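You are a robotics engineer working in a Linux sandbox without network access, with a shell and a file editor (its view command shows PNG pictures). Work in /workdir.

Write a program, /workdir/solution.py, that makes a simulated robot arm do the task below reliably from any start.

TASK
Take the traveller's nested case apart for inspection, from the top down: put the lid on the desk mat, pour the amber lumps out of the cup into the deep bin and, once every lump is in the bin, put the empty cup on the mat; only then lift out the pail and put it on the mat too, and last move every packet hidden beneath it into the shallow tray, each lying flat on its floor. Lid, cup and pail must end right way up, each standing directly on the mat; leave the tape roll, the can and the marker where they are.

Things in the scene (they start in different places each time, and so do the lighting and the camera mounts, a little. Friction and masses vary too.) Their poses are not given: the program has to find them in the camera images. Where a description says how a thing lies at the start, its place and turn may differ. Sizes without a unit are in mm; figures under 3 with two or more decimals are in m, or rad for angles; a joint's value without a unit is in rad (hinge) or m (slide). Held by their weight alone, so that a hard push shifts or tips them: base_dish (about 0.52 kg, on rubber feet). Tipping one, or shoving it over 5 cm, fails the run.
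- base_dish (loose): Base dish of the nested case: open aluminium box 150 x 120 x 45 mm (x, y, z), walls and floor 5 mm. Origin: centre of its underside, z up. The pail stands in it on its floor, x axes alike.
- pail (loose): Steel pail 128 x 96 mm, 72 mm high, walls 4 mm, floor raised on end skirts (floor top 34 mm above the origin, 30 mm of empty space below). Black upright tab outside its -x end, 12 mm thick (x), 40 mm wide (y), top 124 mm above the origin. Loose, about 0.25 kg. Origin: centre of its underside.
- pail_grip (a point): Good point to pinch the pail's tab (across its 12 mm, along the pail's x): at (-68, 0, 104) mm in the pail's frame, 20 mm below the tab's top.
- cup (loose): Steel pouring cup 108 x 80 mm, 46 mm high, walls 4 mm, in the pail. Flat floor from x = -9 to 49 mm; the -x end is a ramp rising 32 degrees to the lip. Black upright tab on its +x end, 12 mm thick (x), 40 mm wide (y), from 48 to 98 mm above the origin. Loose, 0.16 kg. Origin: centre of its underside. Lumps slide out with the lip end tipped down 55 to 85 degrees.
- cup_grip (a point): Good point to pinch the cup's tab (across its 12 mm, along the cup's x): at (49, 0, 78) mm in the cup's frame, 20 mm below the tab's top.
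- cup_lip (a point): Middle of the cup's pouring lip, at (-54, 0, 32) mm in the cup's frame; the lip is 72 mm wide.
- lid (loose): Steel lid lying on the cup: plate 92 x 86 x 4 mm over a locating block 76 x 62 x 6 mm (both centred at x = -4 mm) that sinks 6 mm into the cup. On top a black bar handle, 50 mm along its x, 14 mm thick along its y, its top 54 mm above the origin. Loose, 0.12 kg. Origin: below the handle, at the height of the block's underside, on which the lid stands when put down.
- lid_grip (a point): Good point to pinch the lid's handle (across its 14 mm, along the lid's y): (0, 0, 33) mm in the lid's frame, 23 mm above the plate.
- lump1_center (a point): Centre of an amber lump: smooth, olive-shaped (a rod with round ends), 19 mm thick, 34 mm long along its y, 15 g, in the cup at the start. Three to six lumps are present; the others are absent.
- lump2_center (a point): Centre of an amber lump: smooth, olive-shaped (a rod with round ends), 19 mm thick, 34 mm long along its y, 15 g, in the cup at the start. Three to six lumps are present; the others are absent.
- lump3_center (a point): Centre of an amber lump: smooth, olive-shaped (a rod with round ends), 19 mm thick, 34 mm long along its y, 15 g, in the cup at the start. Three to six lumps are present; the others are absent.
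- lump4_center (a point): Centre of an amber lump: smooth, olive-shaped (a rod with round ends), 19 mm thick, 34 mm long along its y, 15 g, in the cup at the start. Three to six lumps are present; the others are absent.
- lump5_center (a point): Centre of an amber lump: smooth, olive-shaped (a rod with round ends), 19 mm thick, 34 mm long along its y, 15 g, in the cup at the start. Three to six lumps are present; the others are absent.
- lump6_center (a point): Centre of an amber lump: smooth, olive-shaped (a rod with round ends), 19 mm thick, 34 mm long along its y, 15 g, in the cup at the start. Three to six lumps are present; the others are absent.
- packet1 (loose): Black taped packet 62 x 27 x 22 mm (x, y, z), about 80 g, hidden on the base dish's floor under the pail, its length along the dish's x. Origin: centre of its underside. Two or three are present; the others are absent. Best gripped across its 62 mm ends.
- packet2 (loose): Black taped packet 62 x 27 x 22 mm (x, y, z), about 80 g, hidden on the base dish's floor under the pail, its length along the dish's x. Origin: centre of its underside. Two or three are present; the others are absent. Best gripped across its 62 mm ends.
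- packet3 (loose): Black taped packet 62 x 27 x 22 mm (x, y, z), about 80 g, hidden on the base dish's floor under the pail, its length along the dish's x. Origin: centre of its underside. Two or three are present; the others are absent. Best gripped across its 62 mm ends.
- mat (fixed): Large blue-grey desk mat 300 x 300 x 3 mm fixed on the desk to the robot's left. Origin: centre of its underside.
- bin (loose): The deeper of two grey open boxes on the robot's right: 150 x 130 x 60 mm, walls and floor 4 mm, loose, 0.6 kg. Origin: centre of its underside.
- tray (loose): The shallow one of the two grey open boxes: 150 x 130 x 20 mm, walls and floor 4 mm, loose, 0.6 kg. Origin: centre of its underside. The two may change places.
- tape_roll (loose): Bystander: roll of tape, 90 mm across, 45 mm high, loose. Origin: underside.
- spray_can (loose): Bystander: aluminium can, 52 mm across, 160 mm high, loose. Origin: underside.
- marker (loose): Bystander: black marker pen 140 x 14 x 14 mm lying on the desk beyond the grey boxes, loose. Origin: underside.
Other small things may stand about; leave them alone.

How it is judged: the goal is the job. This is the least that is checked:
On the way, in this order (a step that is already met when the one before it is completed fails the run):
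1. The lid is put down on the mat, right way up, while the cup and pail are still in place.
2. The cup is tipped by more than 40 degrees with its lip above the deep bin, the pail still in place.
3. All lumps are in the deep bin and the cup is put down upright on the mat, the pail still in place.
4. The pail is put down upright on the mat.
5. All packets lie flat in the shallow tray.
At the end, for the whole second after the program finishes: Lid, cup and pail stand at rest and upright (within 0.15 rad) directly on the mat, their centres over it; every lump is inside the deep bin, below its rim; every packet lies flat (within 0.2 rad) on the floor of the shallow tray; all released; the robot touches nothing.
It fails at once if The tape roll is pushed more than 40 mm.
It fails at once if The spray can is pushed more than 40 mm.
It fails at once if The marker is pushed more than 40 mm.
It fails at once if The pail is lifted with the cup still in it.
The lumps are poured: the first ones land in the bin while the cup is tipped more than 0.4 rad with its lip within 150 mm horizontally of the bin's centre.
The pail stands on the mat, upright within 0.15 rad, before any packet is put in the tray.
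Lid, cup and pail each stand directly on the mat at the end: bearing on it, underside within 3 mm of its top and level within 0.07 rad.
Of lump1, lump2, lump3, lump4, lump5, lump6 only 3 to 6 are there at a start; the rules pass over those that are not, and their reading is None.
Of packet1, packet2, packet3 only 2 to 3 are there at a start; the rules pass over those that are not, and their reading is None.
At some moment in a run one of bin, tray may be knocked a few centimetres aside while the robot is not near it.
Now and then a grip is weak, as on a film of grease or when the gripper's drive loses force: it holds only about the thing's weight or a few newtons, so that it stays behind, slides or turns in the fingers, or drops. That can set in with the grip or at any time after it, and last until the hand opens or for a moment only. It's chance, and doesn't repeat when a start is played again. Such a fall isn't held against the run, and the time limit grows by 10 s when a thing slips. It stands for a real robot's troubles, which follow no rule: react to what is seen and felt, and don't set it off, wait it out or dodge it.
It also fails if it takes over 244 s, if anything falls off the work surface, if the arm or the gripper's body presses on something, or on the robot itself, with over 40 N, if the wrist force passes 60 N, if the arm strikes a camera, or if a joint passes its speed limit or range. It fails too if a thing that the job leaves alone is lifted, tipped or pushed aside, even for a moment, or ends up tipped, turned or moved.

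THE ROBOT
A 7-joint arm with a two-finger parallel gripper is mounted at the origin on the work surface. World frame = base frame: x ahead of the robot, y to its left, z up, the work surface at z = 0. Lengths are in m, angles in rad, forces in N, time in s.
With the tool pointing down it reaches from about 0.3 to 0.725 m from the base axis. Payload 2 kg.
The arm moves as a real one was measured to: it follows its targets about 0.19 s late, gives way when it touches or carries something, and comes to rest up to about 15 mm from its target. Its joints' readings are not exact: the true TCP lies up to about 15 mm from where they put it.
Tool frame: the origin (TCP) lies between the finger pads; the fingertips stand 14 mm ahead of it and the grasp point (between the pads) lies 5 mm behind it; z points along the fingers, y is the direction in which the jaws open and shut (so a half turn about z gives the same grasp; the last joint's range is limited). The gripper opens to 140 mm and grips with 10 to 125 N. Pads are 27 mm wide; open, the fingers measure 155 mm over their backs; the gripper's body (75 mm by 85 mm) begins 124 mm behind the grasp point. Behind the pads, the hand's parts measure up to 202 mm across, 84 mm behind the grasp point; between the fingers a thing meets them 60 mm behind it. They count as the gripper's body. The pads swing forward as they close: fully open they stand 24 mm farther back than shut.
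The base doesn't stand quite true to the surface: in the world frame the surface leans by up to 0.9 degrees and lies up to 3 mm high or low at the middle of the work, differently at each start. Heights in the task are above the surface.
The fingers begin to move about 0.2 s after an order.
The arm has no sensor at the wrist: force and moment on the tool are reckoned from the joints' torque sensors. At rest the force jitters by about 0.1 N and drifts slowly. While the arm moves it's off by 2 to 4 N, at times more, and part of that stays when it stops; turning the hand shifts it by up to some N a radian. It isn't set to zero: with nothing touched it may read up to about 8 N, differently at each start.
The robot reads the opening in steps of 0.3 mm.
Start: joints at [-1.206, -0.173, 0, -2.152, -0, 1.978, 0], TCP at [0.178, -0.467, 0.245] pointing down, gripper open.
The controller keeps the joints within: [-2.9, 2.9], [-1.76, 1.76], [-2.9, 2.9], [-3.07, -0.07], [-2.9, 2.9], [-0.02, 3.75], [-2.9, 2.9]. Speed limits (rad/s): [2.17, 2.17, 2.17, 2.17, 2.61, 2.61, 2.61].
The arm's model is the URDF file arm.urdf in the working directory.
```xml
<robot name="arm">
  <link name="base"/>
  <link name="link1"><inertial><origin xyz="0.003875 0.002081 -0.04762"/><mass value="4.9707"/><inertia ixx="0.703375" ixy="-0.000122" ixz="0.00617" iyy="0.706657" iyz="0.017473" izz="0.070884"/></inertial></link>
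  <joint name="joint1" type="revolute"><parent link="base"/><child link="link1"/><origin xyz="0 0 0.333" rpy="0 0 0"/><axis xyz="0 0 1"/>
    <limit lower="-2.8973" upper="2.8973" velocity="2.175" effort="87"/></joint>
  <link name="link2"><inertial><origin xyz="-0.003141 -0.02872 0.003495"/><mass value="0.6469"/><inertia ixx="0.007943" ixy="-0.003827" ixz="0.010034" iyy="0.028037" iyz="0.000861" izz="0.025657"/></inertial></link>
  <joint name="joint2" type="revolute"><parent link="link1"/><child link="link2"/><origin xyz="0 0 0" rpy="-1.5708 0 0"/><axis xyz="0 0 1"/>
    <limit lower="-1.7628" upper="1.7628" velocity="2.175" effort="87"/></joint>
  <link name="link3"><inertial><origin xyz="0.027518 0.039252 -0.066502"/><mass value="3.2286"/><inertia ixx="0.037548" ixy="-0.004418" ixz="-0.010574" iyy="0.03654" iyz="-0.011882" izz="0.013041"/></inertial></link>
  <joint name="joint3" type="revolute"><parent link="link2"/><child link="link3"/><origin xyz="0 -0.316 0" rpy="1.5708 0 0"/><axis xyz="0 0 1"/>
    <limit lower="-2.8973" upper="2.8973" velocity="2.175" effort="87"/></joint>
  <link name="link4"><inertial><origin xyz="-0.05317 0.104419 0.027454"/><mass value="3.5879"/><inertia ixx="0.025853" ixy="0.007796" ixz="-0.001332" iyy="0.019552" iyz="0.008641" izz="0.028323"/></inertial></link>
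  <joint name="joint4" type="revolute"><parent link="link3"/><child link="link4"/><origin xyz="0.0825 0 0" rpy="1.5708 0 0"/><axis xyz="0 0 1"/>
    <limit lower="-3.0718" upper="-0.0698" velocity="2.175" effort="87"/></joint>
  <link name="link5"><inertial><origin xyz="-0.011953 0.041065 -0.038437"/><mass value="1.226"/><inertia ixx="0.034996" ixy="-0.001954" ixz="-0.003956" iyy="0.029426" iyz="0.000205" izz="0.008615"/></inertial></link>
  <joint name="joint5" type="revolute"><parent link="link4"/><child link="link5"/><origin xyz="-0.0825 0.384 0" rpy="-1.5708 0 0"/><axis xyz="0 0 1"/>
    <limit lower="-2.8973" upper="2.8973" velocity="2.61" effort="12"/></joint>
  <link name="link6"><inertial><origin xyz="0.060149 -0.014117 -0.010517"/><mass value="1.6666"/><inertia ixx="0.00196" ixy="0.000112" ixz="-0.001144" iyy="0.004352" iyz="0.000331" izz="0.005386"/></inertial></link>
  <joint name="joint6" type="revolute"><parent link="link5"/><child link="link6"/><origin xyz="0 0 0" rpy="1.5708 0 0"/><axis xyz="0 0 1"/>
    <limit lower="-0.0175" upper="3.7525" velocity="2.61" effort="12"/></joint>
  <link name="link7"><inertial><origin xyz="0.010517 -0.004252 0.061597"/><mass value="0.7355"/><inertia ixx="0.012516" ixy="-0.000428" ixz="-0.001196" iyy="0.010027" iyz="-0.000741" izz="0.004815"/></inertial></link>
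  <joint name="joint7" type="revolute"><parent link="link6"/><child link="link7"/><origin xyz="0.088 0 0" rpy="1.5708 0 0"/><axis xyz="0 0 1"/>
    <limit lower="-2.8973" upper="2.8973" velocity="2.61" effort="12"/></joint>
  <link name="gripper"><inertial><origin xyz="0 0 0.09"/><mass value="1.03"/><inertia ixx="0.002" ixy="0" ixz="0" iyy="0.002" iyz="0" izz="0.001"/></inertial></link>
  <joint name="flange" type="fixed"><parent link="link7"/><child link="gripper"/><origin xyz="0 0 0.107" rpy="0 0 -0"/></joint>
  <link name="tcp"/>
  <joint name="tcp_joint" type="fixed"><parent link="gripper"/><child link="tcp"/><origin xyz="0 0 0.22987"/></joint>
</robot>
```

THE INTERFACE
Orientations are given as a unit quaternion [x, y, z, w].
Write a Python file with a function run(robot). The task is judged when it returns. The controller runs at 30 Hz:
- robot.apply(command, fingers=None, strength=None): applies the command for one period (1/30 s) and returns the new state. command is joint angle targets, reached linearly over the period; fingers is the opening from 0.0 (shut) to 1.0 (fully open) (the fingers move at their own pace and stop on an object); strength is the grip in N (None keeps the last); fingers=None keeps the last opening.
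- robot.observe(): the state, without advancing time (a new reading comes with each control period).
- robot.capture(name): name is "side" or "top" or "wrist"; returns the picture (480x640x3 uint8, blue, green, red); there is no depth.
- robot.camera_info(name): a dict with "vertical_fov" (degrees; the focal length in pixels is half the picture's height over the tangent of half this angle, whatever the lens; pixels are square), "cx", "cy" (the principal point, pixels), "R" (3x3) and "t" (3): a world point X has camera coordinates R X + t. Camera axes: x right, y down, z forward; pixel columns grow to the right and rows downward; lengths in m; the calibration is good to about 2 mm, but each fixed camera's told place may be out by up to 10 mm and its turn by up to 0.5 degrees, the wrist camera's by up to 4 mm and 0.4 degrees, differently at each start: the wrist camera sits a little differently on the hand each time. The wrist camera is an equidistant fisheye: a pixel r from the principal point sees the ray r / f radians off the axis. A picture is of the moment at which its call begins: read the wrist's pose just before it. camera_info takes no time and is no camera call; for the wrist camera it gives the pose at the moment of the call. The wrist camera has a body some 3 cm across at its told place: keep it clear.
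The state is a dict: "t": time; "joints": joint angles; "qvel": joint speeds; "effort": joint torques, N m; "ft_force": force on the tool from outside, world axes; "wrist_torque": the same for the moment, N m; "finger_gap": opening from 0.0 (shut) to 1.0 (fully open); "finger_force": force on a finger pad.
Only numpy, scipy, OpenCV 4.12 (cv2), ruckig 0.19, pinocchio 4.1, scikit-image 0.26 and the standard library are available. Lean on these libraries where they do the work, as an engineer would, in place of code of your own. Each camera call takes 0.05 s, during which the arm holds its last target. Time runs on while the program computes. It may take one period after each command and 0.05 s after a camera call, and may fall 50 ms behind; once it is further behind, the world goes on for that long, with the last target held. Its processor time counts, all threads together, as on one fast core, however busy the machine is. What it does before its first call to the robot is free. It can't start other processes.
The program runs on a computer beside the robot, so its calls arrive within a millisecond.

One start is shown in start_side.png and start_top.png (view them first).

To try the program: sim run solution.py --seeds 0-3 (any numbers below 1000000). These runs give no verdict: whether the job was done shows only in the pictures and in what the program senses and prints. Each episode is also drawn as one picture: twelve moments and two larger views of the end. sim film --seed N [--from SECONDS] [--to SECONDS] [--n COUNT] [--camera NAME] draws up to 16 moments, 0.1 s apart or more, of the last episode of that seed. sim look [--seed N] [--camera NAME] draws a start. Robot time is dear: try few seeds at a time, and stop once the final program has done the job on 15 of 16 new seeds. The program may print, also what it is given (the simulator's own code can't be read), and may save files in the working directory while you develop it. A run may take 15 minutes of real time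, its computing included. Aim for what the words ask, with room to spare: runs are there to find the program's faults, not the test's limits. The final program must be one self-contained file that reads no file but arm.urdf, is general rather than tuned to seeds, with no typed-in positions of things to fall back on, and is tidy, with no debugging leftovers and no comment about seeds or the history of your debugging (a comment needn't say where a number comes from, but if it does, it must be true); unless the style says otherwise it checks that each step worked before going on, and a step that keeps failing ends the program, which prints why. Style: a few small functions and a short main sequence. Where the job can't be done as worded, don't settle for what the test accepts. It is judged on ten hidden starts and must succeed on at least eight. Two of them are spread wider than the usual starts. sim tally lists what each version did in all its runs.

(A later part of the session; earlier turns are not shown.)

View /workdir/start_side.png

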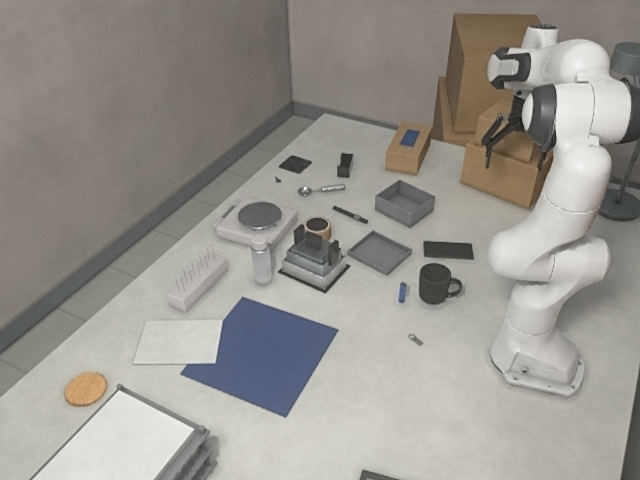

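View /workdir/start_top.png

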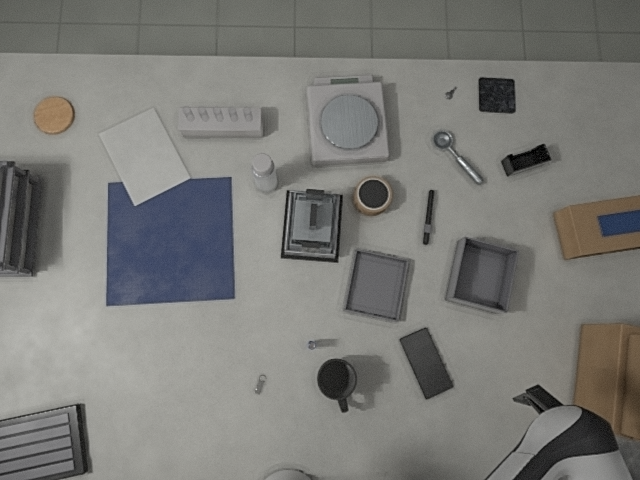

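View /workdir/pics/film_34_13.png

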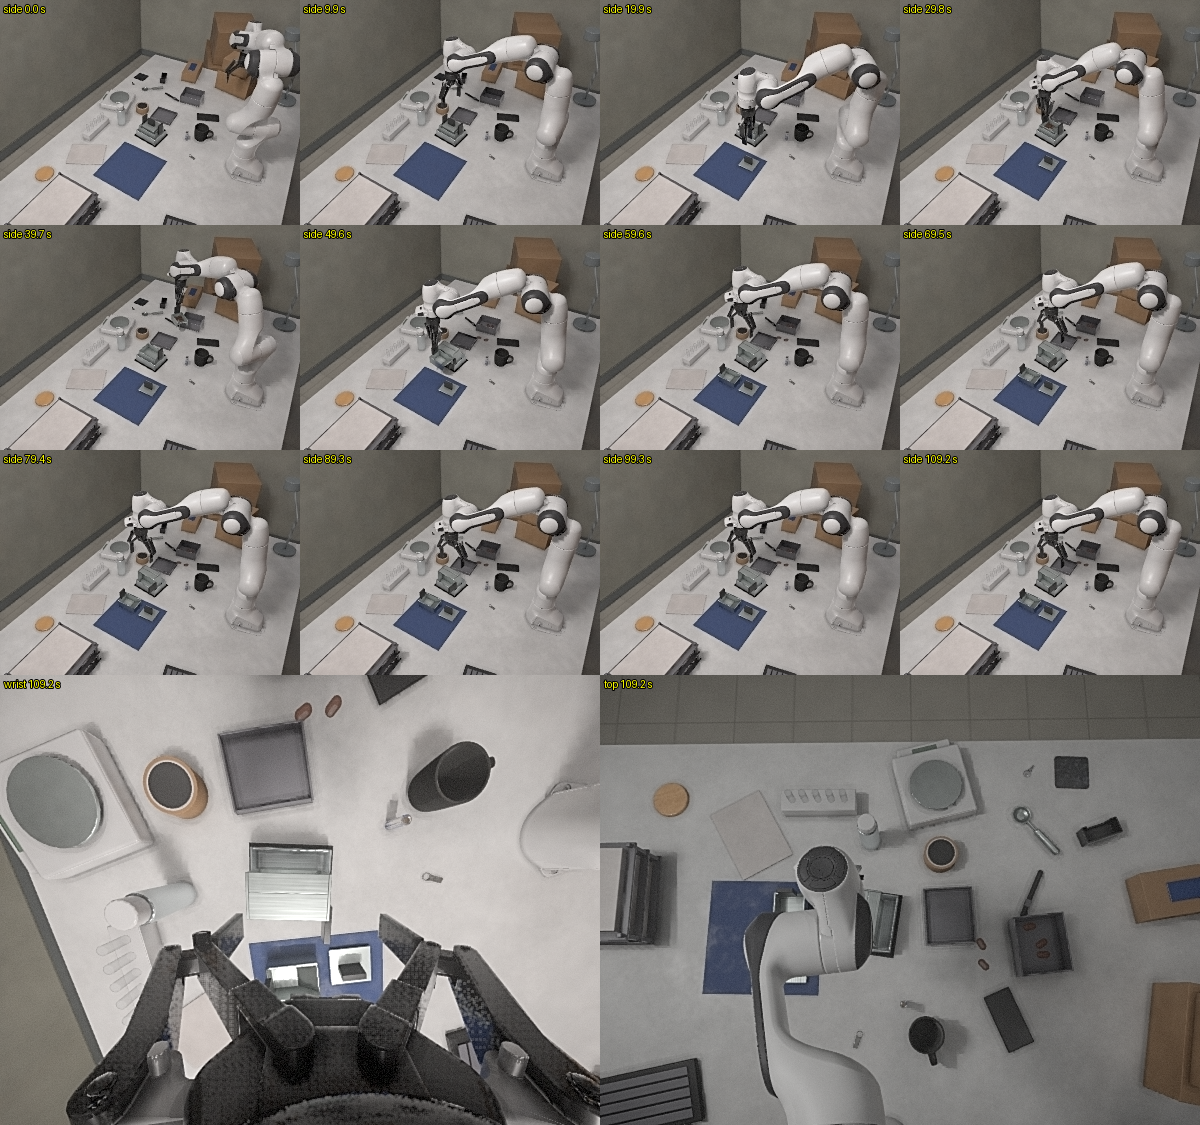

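```bash
cd /workdir && cat oA.txt; cat tr.py tr2.py ld.py t14.py hook.py; sim film --seed 13 --from 47 --to 52 --n 16 --camera side
```

View /workdir/d/r2211348.jpg

```text
seed 12: ran (120.53 s, 6.0 s of it while the program computed)
  peaks (forces smoothed over 0.04 s; joint_speed as a share of its limit): {'wrist_N': 27.93, 'joint_speed': 0.55}
  printed:
    7.1 case (495.3 113.4 -0.0 yaw -0.150 tilt 0.001) (509.7 100.8 -3.0 yaw -0.165 tilt 0.009) 0.5078623489847086 [ 0.0007 -0.0009  0.0024]
        parking (679.4 -27.5 -3.0 yaw 0.000 tilt 0.000) False
    10.3 find (507.3 100.2 77.4 yaw -0.165 tilt 0.009) 0.6797926228369582 6
        grasp cost 0.0 width 0.014 tilt 0.0 lean 0.0
    13.6 grip [ 0.0001  0.     -0.0009 -0.0002  0.0013 -0.0008] 0.012539999999999999 58.96007716655731
    18.6 touch [ 0.0013  0.0004 -0.0028  0.0023 -0.003  -0.0007]
    22.5 find (401.7 248.1 -0.2 yaw -0.136 tilt 0.005) 0.6993696460492256 6
    26.3 find (509.5 104.0 41.6 yaw -0.220 tilt 0.003) 0.5464964607012861 6
        grasp cost 0.0 width 0.012 tilt 0.0 lean 0.0
    29.4 grip [ 0.0001 -0.0001 -0.0008 -0.0004  0.001   0.0006] 0.010559999999999998 58.927618861198425
    32.5 box (611.5 -237.7 0.4 yaw -0.033 tilt 0.001) 0.6382485195188909
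    33.8 box (608.5 -237.8 7.2 yaw -0.040 tilt 0.001) 0.7012631378206265
    SPILL TEST
    43.7 box (608.0 -225.1 14.1 yaw -0.002 tilt 0.001) 0.6782391919331117
    49.0 touch [ 0.0015  0.0003  0.0085  0.0007 -0.0058 -0.0014]
    55.6 find (681.2 -28.4 5.5 yaw -3.139 tilt 0.007) 0.534361285787987 6
    59.1 lump (390.0 -111.5 7.0 yaw 0.000 tilt 0.000) (385.5 -119.3 -3.0 yaw 1.047 tilt 0.000)
        grasp cost 0.0 width 0.019 tilt 0.0 lean 0.0
    63.8 grip [ 0.0002  0.0004  0.003   0.0013 -0.0006 -0.0003] 0.01485 59.76961389183998
    72.1 lump (390.0 -111.5 7.0 yaw 0.000 tilt 0.000) (414.3 -53.6 -3.0 yaw 0.524 tilt 0.000)
        grasp cost 0.0 width 0.019 tilt 0.0 lean 0.0
    76.0 grip [ 0.0001  0.0004  0.0028  0.0013 -0.0002 -0.0003] 0.01419 59.94890589741807
    84.1 lump (390.0 -111.5 7.0 yaw 0.000 tilt 0.000) False
    86.6 lump (527.5 -168.0 7.0 yaw 0.000 tilt 0.000) (522.6 -175.8 -3.0 yaw 2.356 tilt 0.000)
        grasp cost 1.8 width 0.034 tilt 0.0 lean 0.0
    90 s, lump: the fingers came down on something
    93.8 lump (527.5 -168.0 7.0 yaw 0.000 tilt 0.000) (521.9 -175.1 -3.0 yaw 2.356 tilt 0.000)
        grasp cost 1.8 width 0.034 tilt 0.0 lean 0.0
    97 s, lump: the fingers came down on something
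    100.9 lump (527.5 -168.0 7.0 yaw 0.000 tilt 0.000) (522.6 -175.8 -3.0 yaw 2.356 tilt 0.000)
        grasp cost 1.8 width 0.034 tilt 0.0 lean 0.0
    104 s, lump: the fingers came down on something
    108.1 lump (527.5 -168.0 7.0 yaw 0.000 tilt 0.000) (521.2 -175.8 -3.0 yaw 2.356 tilt 0.000)
        grasp cost 2.04 width 0.034 tilt 0.0 lean 0.0
    111 s, lump: the fingers came down on something
    112 s, lump: the hand ran into something
    115.8 lump (527.5 -168.0 7.0 yaw 0.000 tilt 0.000) (521.9 -175.1 -3.0 yaw 2.356 tilt 0.000)
        grasp cost 1.8 width 0.034 tilt 0.0 lean 0.0
    119 s, lump: the fingers came down on something
    Stopped: the lump step failed 6 times
    LOG d/r2205353 end 119.025 wall 365
seed 13: ran (109.2 s, 42.88 s of it while the program computed)
  peaks (forces smoothed over 0.04 s; joint_speed as a share of its limit): {'wrist_N': 8.48, 'joint_speed': 0.51}
  printed:
    6.5 case (562.7 32.2 0.0 yaw -0.136 tilt 0.001) (565.8 17.4 -0.4 yaw -0.153 tilt 0.009) 0.5396238322743615 [-0.0003  0.0019  0.0018]
        parking (253.1 335.2 -0.4 yaw 0.000 tilt 0.000) False
    9.8 find (565.2 16.3 79.3 yaw -0.154 tilt 0.001) 0.7652200011464775 6
        grasp cost 0.0 width 0.014 tilt 0.0 lean 0.0
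    13.1 grip [ 0.0001  0.     -0.0008 -0.0001  0.0011 -0.0008] 0.012539999999999999 58.99964511394501
    18.1 touch [ 0.0018  0.0003  0.0007  0.003  -0.0042 -0.0012]
    21.9 find (464.2 236.0 4.3 yaw -0.037 tilt 0.002) 0.7723169606491465 6
    25.9 find (565.7 12.1 46.2 yaw -0.153 tilt 0.005) 0.49896548479415337 6
        grasp cost 0.0 width 0.012 tilt 0.0 lean 0.0
    29.0 grip [ 0.     -0.     -0.0008  0.0001  0.0008  0.0008] 0.01023 59.00130808353424
    REAL WEAK at 29.2, 0.3 s after the grip
    30 s, cup: the grip went weak
    32.8 find (566.1 11.9 59.2 yaw -0.153 tilt 0.002) 0.45782718569324143 6
        grasp cost 0.0 width 0.012 tilt 0.0 lean 0.0
    36.0 grip [-0.0002 -0.0003 -0.0007 -0.0002  0.0006  0.0009] 0.00924 60.93235731124878
    39.7 box (480.9 -471.6 6.0 yaw 0.078 tilt 0.002) 0.7761220344598743
    SPILL TEST
    52.5 touch [ 0.0003  0.0001  0.0207  0.0012 -0.0023  0.0014]
    56.1 find (588.2 233.1 11.3 yaw -0.030 tilt 0.006) 0.5842355413195546 6
    59.3 find (579.9 72.3 82.0 yaw 2.964 tilt 1.640) 0.23478990246140166 30
    59 s, pail: it is nowhere to be seen
    66.8 find (563.3 -0.6 76.3 yaw -0.160 tilt 1.569) 0.26552550240786854 30
    67 s, pail: it is nowhere to be seen
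    74.4 find (560.6 -3.2 78.8 yaw -0.193 tilt 1.570) 0.26957305039625745 30
    74 s, pail: it is nowhere to be seen
    83.2 find (562.1 1.2 71.8 yaw -0.172 tilt 1.569) 0.3119188016632508 30
    83 s, pail: it is nowhere to be seen
    92.7 find (562.2 1.3 71.6 yaw -0.171 tilt 1.569) 0.3021072435939312 30
    93 s, pail: it is nowhere to be seen
    101.2 find (563.4 -1.0 77.2 yaw -0.160 tilt 1.571) 0.2756471364966589 30
    101 s, pail: it is nowhere to be seen
    Stopped: the pail step failed 6 times
    LOG d/r2211348 end 107.7167 wall 437
seed 12 drawn, picture: /workdir/pics/film_34_12.png
seed 13 drawn, picture: /workdir/pics/film_34_13.png
2 run
exec(open('ld.py').read())
L=pickle.load(open('d/%s.pkl'%sys.argv[1],'rb'));a,b=map(float,sys.argv[2:4]);st=int(sys.argv[4]) if len(sys.argv)>4 else 1
for q,f,s in [x for x in L['states'] if a<x[2]['t']<b][::st]:
    print('%.2f'%s['t'],(forward(q)[:3,3]*1000).round(1),(forward(s['joints'])[:3,3]*1000).round(1),(1000*(s['joints']-q)).round(0),s['ft_force'].round(1),'%.1f %.1f'%(s['finger_gap']*140,s['finger_force']))
exec(open('ld.py').read())
L=pickle.load(open('d/%s.pkl'%sys.argv[1],'rb'));a,b=map(float,sys.argv[2:4]);print(sys.argv[1:])
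print(' | '.join('%.2f z%.0f g%.1f F%.1f fz%.1f'%(s['t'],forward(s['joints'])[2,3]*1000,s['finger_gap']*140,s['finger_force'],s['ft_force'][2]) for q,f,s in L['states'] if a<s['t']<b))
import pickle,time,glob,sys
for f in 'a_head b_models c_vision d_find e_arm dbg'.split(): exec(open(f+'.py').read())
def views_of(tag,mount):
    L=pickle.load(open('d/%s.pkl'%tag,'rb'));V=[]
    for n,im,i,st in L['shots']:
        if n!='wrist': V.append(View(im,i));continue
        H=forward(st['joints']);i=dict(i);i['t']=i['t']-i['R']@H[:3,:3]@mount
        V.append(View(im,i,hand_outlines(st['finger_gap']*.14)));V[-1].tool=H
    return L,V
exec(open('ld.py').read())
exec(open('g_task.py').read())
class A: pass
def pair(tag,m,t):
    L=pickle.load(open('d/%s.pkl'%tag,'rb'));tt=np.array([s[3]['t'] for s in L['shots']]);k=abs(tt-t).argmin();V=[]
    for n,im,i,st in L['shots'][k-1:k+1]:
        H=forward(st['joints']);i=dict(i);i['t']=i['t']-i['R']@H[:3,:3]@np.array(m);V.append(View(im,i,hand_outlines(st['finger_gap']*.14)))
    a=A();a.command=st['joints'];a.goal=H;a.state=st;return V,a
ims=[]
def say(a,*x): print(*x)
def pic(v,it,sc=()): ims.append(draw(v[0],it,sc,size=400))
def look_around(a,T): return a.V
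def case(tag,m,t,poses,lost,shape):
    V,a=pair(tag,m,t);a.V=V;a.lost=lost;sc=Scene(poses,np.array([[.78,.1,.16]]),None);t0=time.time()
    try:
        T=fallen_packet(a,sc) if shape is PACKET else find(a,sc,shape)[0]
        print('time',time.time()-t0);t0=time.time()
        if T is not None: choose_grasp(a,sc,shape,T);print('plan',time.time()-t0)
    except Mishap as e: print(e)
m7=[-.0006,-.0014,.0007];m1=[-.0022,-.0032,.0005];m6=[-.0008,.0007,.0026]
case('r1978308',m7,83.5,{DISH:pose(.587,-.0232,.0057,-.18),TRAY:pose(.4847,-.198,0,.348)},pose(.589,-.024),PACKET)
P={DISH:pose(.6204,.0596,.0056,.287),TRAY:pose(.5563,-.1144,.002,.165)}
case('r1999871',m1,83.3,P,pose(.63,.03),PACKET)
case('r1999871',m1,97.9,P,pose(.58,0),PACKET)
case('r1967629',[.0025,.0005,-.0016],49.2,{DISH:pose(.67,-.07,-.002,-.3),BIN:pose(.4806,-.37,-.001,-.085),CUP:pose(.67,-.07,.04,-.3)},pose(.48,-.33),CUP)
P={DISH:pose(.675,-.082,.001,-.32),BIN:pose(.5267,-.4096,.008,.095),CUP:pose(.67,-.07,.04,-.3)}
for t,l in((41,pose(.55,-.33)),(66.5,pose(.52,-.43)),(74,pose(.5,-.45))): case('r1979507',m6,t,dict(P),l,CUP)
sheet(ims,4)
_pp = pour_path; MODE = time.time_ns()
def pour_path(arm, deep):
    global _first
    P = _pp(arm, deep)
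    if '_first' not in globals():
        _first = 1; print('SPILL TEST')
        d = -0.062 * np.array([np.cos(bearing(deep) + .35), np.sin(bearing(deep) + .35), 0])
        P = [nudged(T, np.r_[d, 0, 0, 0]) for T in P]
    return P
picture: /workdir/pics/part_2_13.png
```

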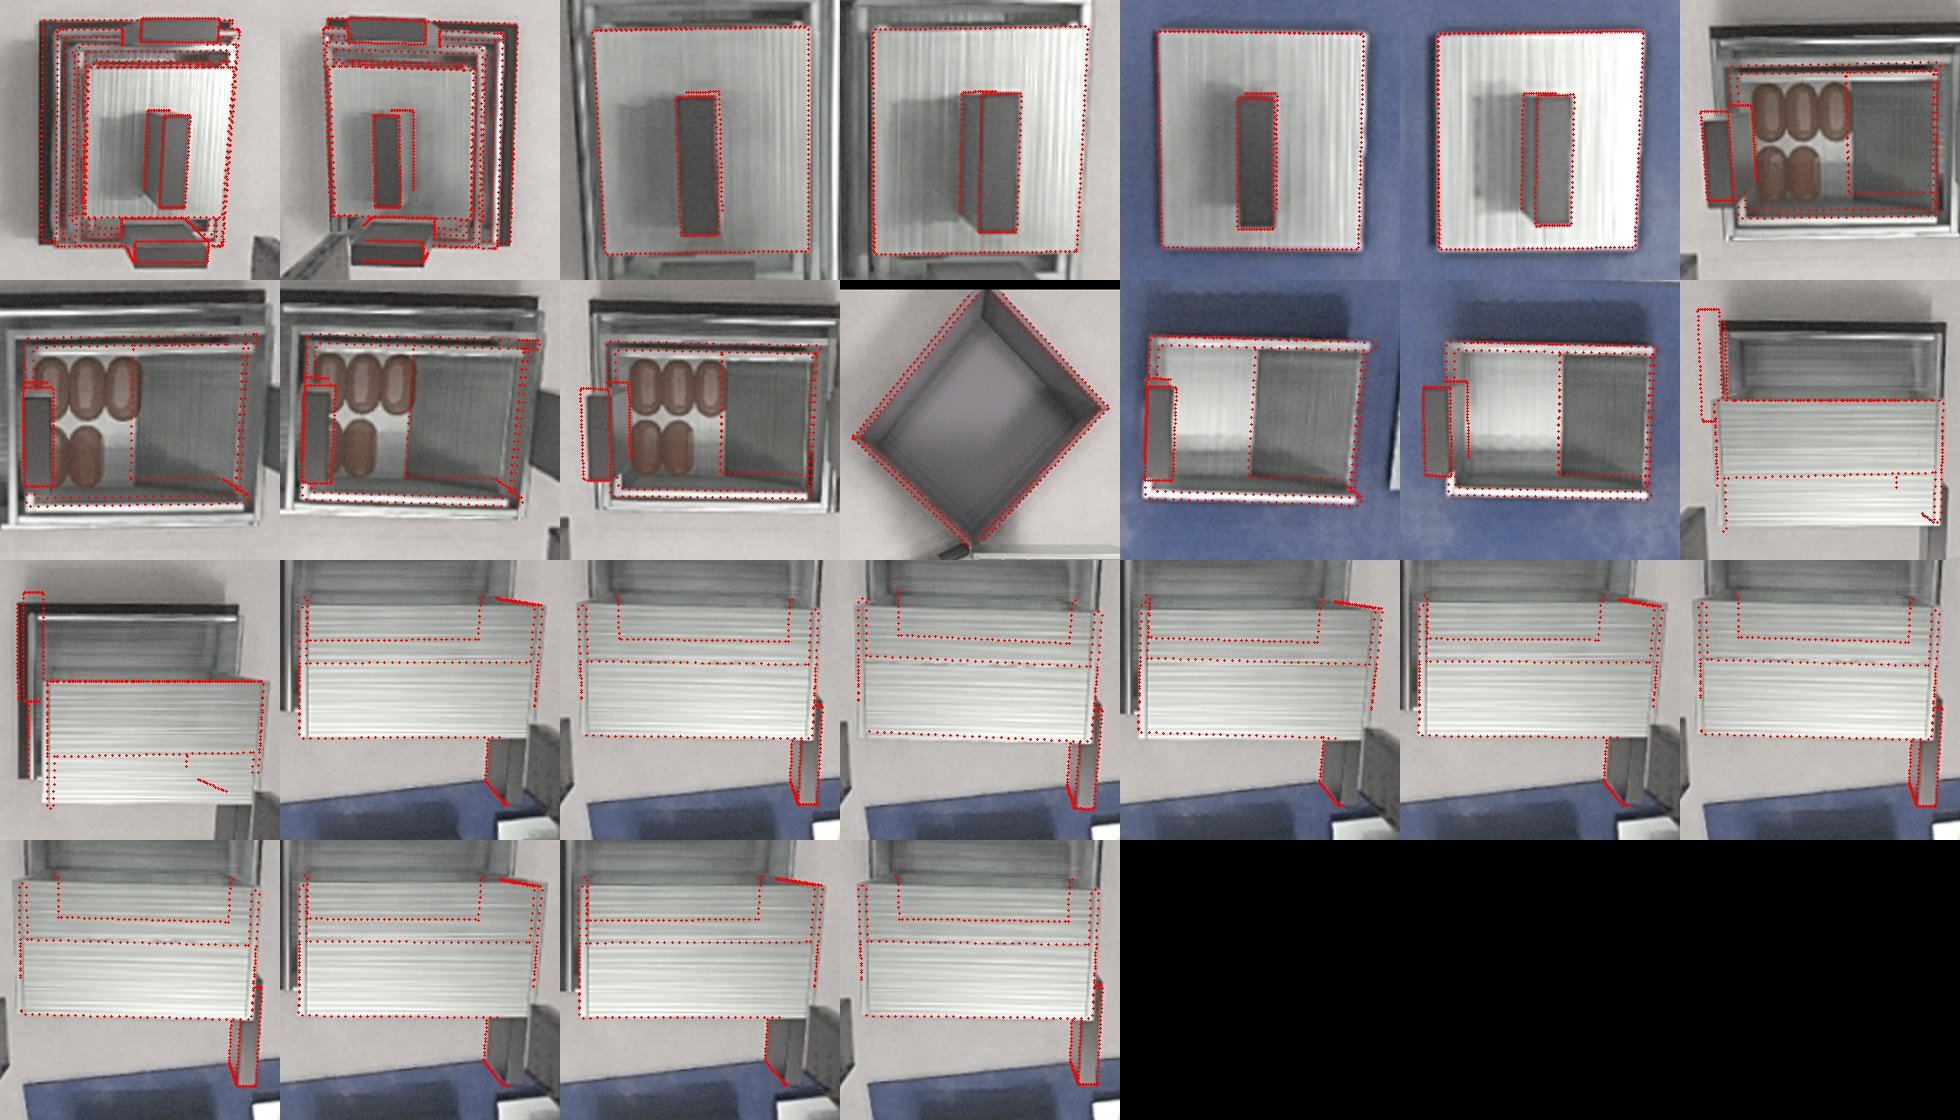

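View /workdir/pics/part_2_13.png

```bash
cd /workdir && cat > t17.py <<'E'
exec(open('ld.py').read())
L,V=views_of('r2211348',np.array([-0.0003,0.0019,0.0018]))
for k,s in enumerate(L['shots']): print(k,s[0],round(s[3]['t'],1))
ims=[]
def crop(v,c,r,size=640):
    c=v.project(np.array([c]))[0];k=size/2/r
    return cv2.warpAffine(v.image,np.array([[k,0,size/2-k*c[0]],[0,k,size/2-k*c[1]]]),(size,size),flags=cv2.INTER_CUBIC)
tt=np.array([s[3]['t'] for s in L['shots']])
for t,T in((25.9,pose(.5658,.0174,.0386,-.153)),(56.1,pose(.588,.233,.003,-.03))):
    k=abs(tt-t).argmin()
    for v in V[k-1:k+1]: ims.append(crop(v,T[:3,3]+(0,0,.045),80))
ims+=[crop(V[-1],(.588,.233,.04),70),crop(V[1],(.5658,.017,.07),40)]
sheet(ims,3)
E
python3 t17.py; grep -h "find" oB.txt o.txt | head -60
```

View /workdir/m.png

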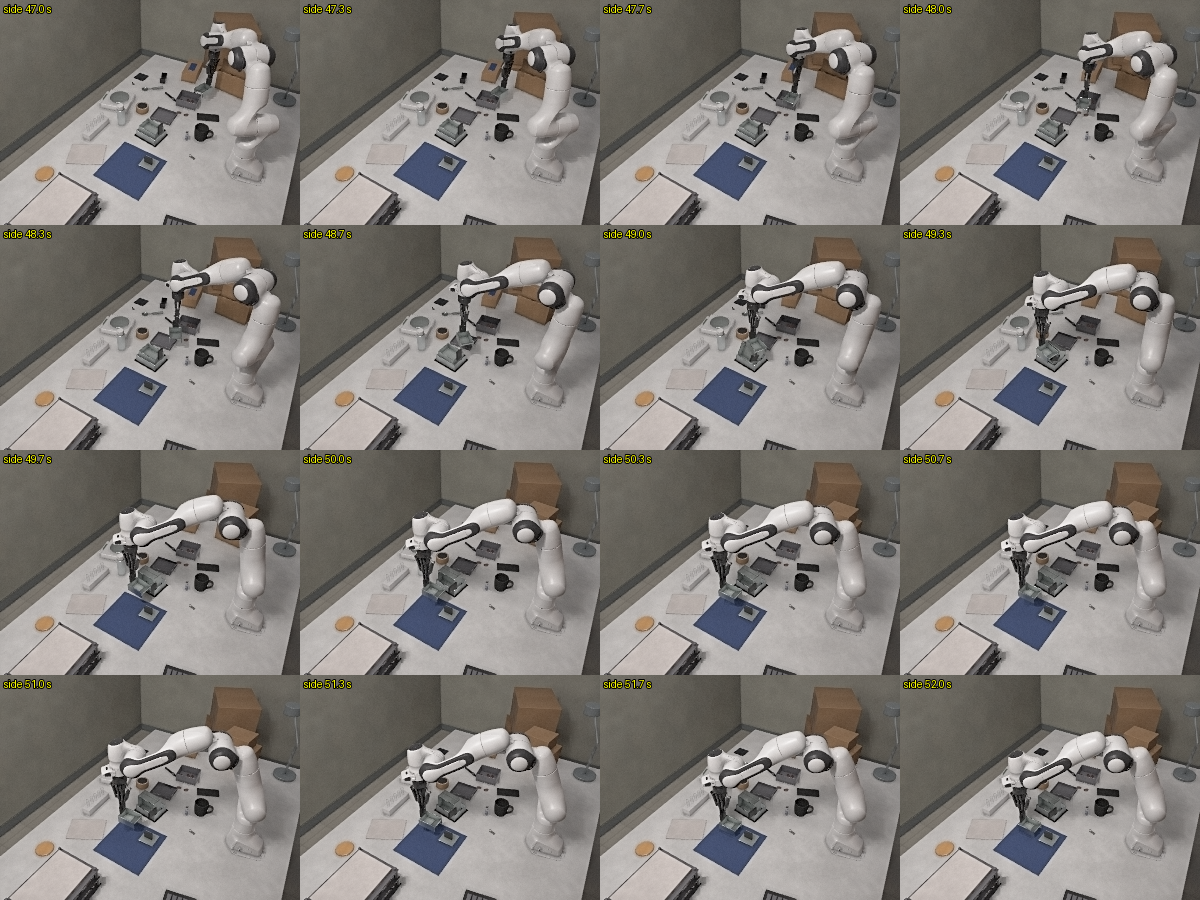

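```text
0 top 0.0
1 side 0.1
2 wrist 0.3
3 wrist 5.2
4 wrist 6.5
5 wrist 8.7
6 wrist 9.8
7 wrist 20.8
8 wrist 21.9
9 wrist 24.5
10 wrist 25.9
11 wrist 31.5
12 wrist 32.8
13 wrist 39.7
14 wrist 46.3
15 wrist 50.6
16 top 50.7
17 wrist 54.8
18 wrist 56.1
19 wrist 58.0
20 wrist 59.3
21 wrist 65.5
22 wrist 66.8
23 wrist 73.1
24 wrist 74.4
25 wrist 82.0
26 wrist 83.2
27 wrist 91.4
28 wrist 92.7
29 wrist 100.0
30 wrist 101.2
    10.9 find (624.3 -8.0 76.0 yaw 0.063 tilt 0.009) 0.6425656758145195 6
    23.1 find (541.2 173.9 -0.6 yaw 0.017 tilt 0.005) 0.6644019420021315 6
    27.1 find (625.9 -1.8 48.3 yaw 0.061 tilt 0.003) 0.44225890904296905 6
    49.1 find (659.9 175.8 7.3 yaw 0.031 tilt 0.003) 0.5844249549293046 6
    52.3 find (627.3 -8.1 9.4 yaw 0.060 tilt 0.006) 0.6662346720144177 6
    64.9 find (568.1 296.3 4.8 yaw 0.022 tilt 0.002) 0.6075800734051809 6
    10.8 find (667.7 12.8 75.1 yaw -0.363 tilt 0.001) 0.720182089502274 6
    23.1 find (440.3 150.2 -0.7 yaw 0.235 tilt 0.005) 0.7192724094987887 6
    26.6 find (669.1 8.0 41.4 yaw -0.317 tilt 0.003) 0.4793960966256979 6
    48.7 find (566.7 163.6 7.7 yaw 0.140 tilt 0.004) 0.6848581825669193 6
    51.9 find (670.2 11.2 8.7 yaw -0.297 tilt 0.006) 0.6737347990150762 6
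    64.7 find (451.0 271.8 7.5 yaw 0.144 tilt 0.003) 0.6426641494055962 6
    11.4 find (649.8 54.9 77.4 yaw 0.173 tilt 0.008) 0.7103051344004194 6
    23.7 find (455.7 235.6 2.2 yaw -0.143 tilt 0.001) 0.703689422267568 6
    28.2 find (650.5 60.1 46.7 yaw 0.145 tilt 0.003) 0.5217741367542913 6
    50.0 find (577.4 211.5 9.5 yaw -0.143 tilt 0.004) 0.665254632711174 6
    53.3 find (653.5 55.2 8.6 yaw 0.172 tilt 0.004) 0.6783601205614074 6
    64.4 find (479.5 338.9 7.4 yaw -0.256 tilt 0.001) 0.7622405939670222 17
    78.4 find (486.2 349.4 7.9 yaw -0.195 tilt 0.008) 0.7356431775032796 6
    90.0 find (497.5 351.3 5.9 yaw -0.141 tilt 0.001) 0.6840189870181893 6
    11.1 find (677.8 -12.3 78.3 yaw 0.037 tilt 0.005) 0.7111280741985924 6
    23.5 find (411.0 188.0 1.3 yaw 0.075 tilt 0.002) 0.7454575462378675 6
    27.6 find (680.9 -9.9 45.6 yaw -0.019 tilt 0.002) 0.5008562223942338 6
    34.7 find (683.0 -10.3 45.4 yaw -0.021 tilt 0.006) 0.595066175684219 6
    57.3 find (536.8 196.9 6.0 yaw 0.078 tilt 0.002) 0.6137759119061934 6
    61.0 find (683.2 -12.0 7.5 yaw 0.018 tilt 0.005) 0.7154713999631664 6
    74.0 find (427.4 312.8 5.3 yaw 0.074 tilt 0.003) 0.6648333362888047 6
    9.8 find (545.7 -33.9 79.5 yaw -0.176 tilt 0.004) 0.6912640810377818 6
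    22.4 find (651.6 226.0 5.4 yaw -0.078 tilt 0.002) 0.7739113067724007 6
    26.2 find (549.6 -30.7 44.0 yaw -0.228 tilt 0.001) 0.5937644022569905 6
    38.4 find (551.2 -314.2 42.9 yaw -1.430 tilt 0.587) 0.5899345393673714 18
    57.5 find (548.9 242.8 5.0 yaw -1.658 tilt 0.004) 0.6364876402702383 6
    59.6 find (548.8 243.0 5.7 yaw -1.659 tilt 0.006) 0.6461254952155454 6
    69.8 find (550.1 219.7 10.9 yaw -1.705 tilt 0.006) 0.6649100344932385 18
    98.3 find (546.8 249.5 8.8 yaw -1.652 tilt 0.006) 0.6662346451864906 6
    102.5 find (549.6 -32.2 9.4 yaw -0.191 tilt 0.002) 0.7109654590943407 6
    115.7 find (596.5 361.3 10.0 yaw -0.079 tilt 0.007) 0.657049717011429 6
    11.0 find (571.8 69.5 73.7 yaw -0.049 tilt 0.006) 0.6759893294314115 6
    18.5 find (572.5 68.3 75.0 yaw -0.060 tilt 0.010) 0.6378352159981322 6
    30.1 find (405.3 216.7 -0.1 yaw -0.015 tilt 0.004) 0.75373936506402 18
    47.5 find (363.2 253.6 0.7 yaw 0.014 tilt 0.004) 0.8078532392242127 18
    62.8 find (367.7 251.8 -4.3 yaw -0.012 tilt 0.004) 0.7371719359159165 6
    66.8 find (573.5 75.2 42.6 yaw -0.056 tilt 0.008) 0.5428622572542283 6
    89.5 find (491.6 243.5 4.5 yaw -0.010 tilt 0.004) 0.6249081665083664 6
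    92.6 find (572.4 69.4 4.5 yaw -0.059 tilt 0.006) 0.7041340680862295 6
    105.7 find (393.5 375.8 -7.1 yaw -0.017 tilt 0.006) 0.6277590673720056 6
```

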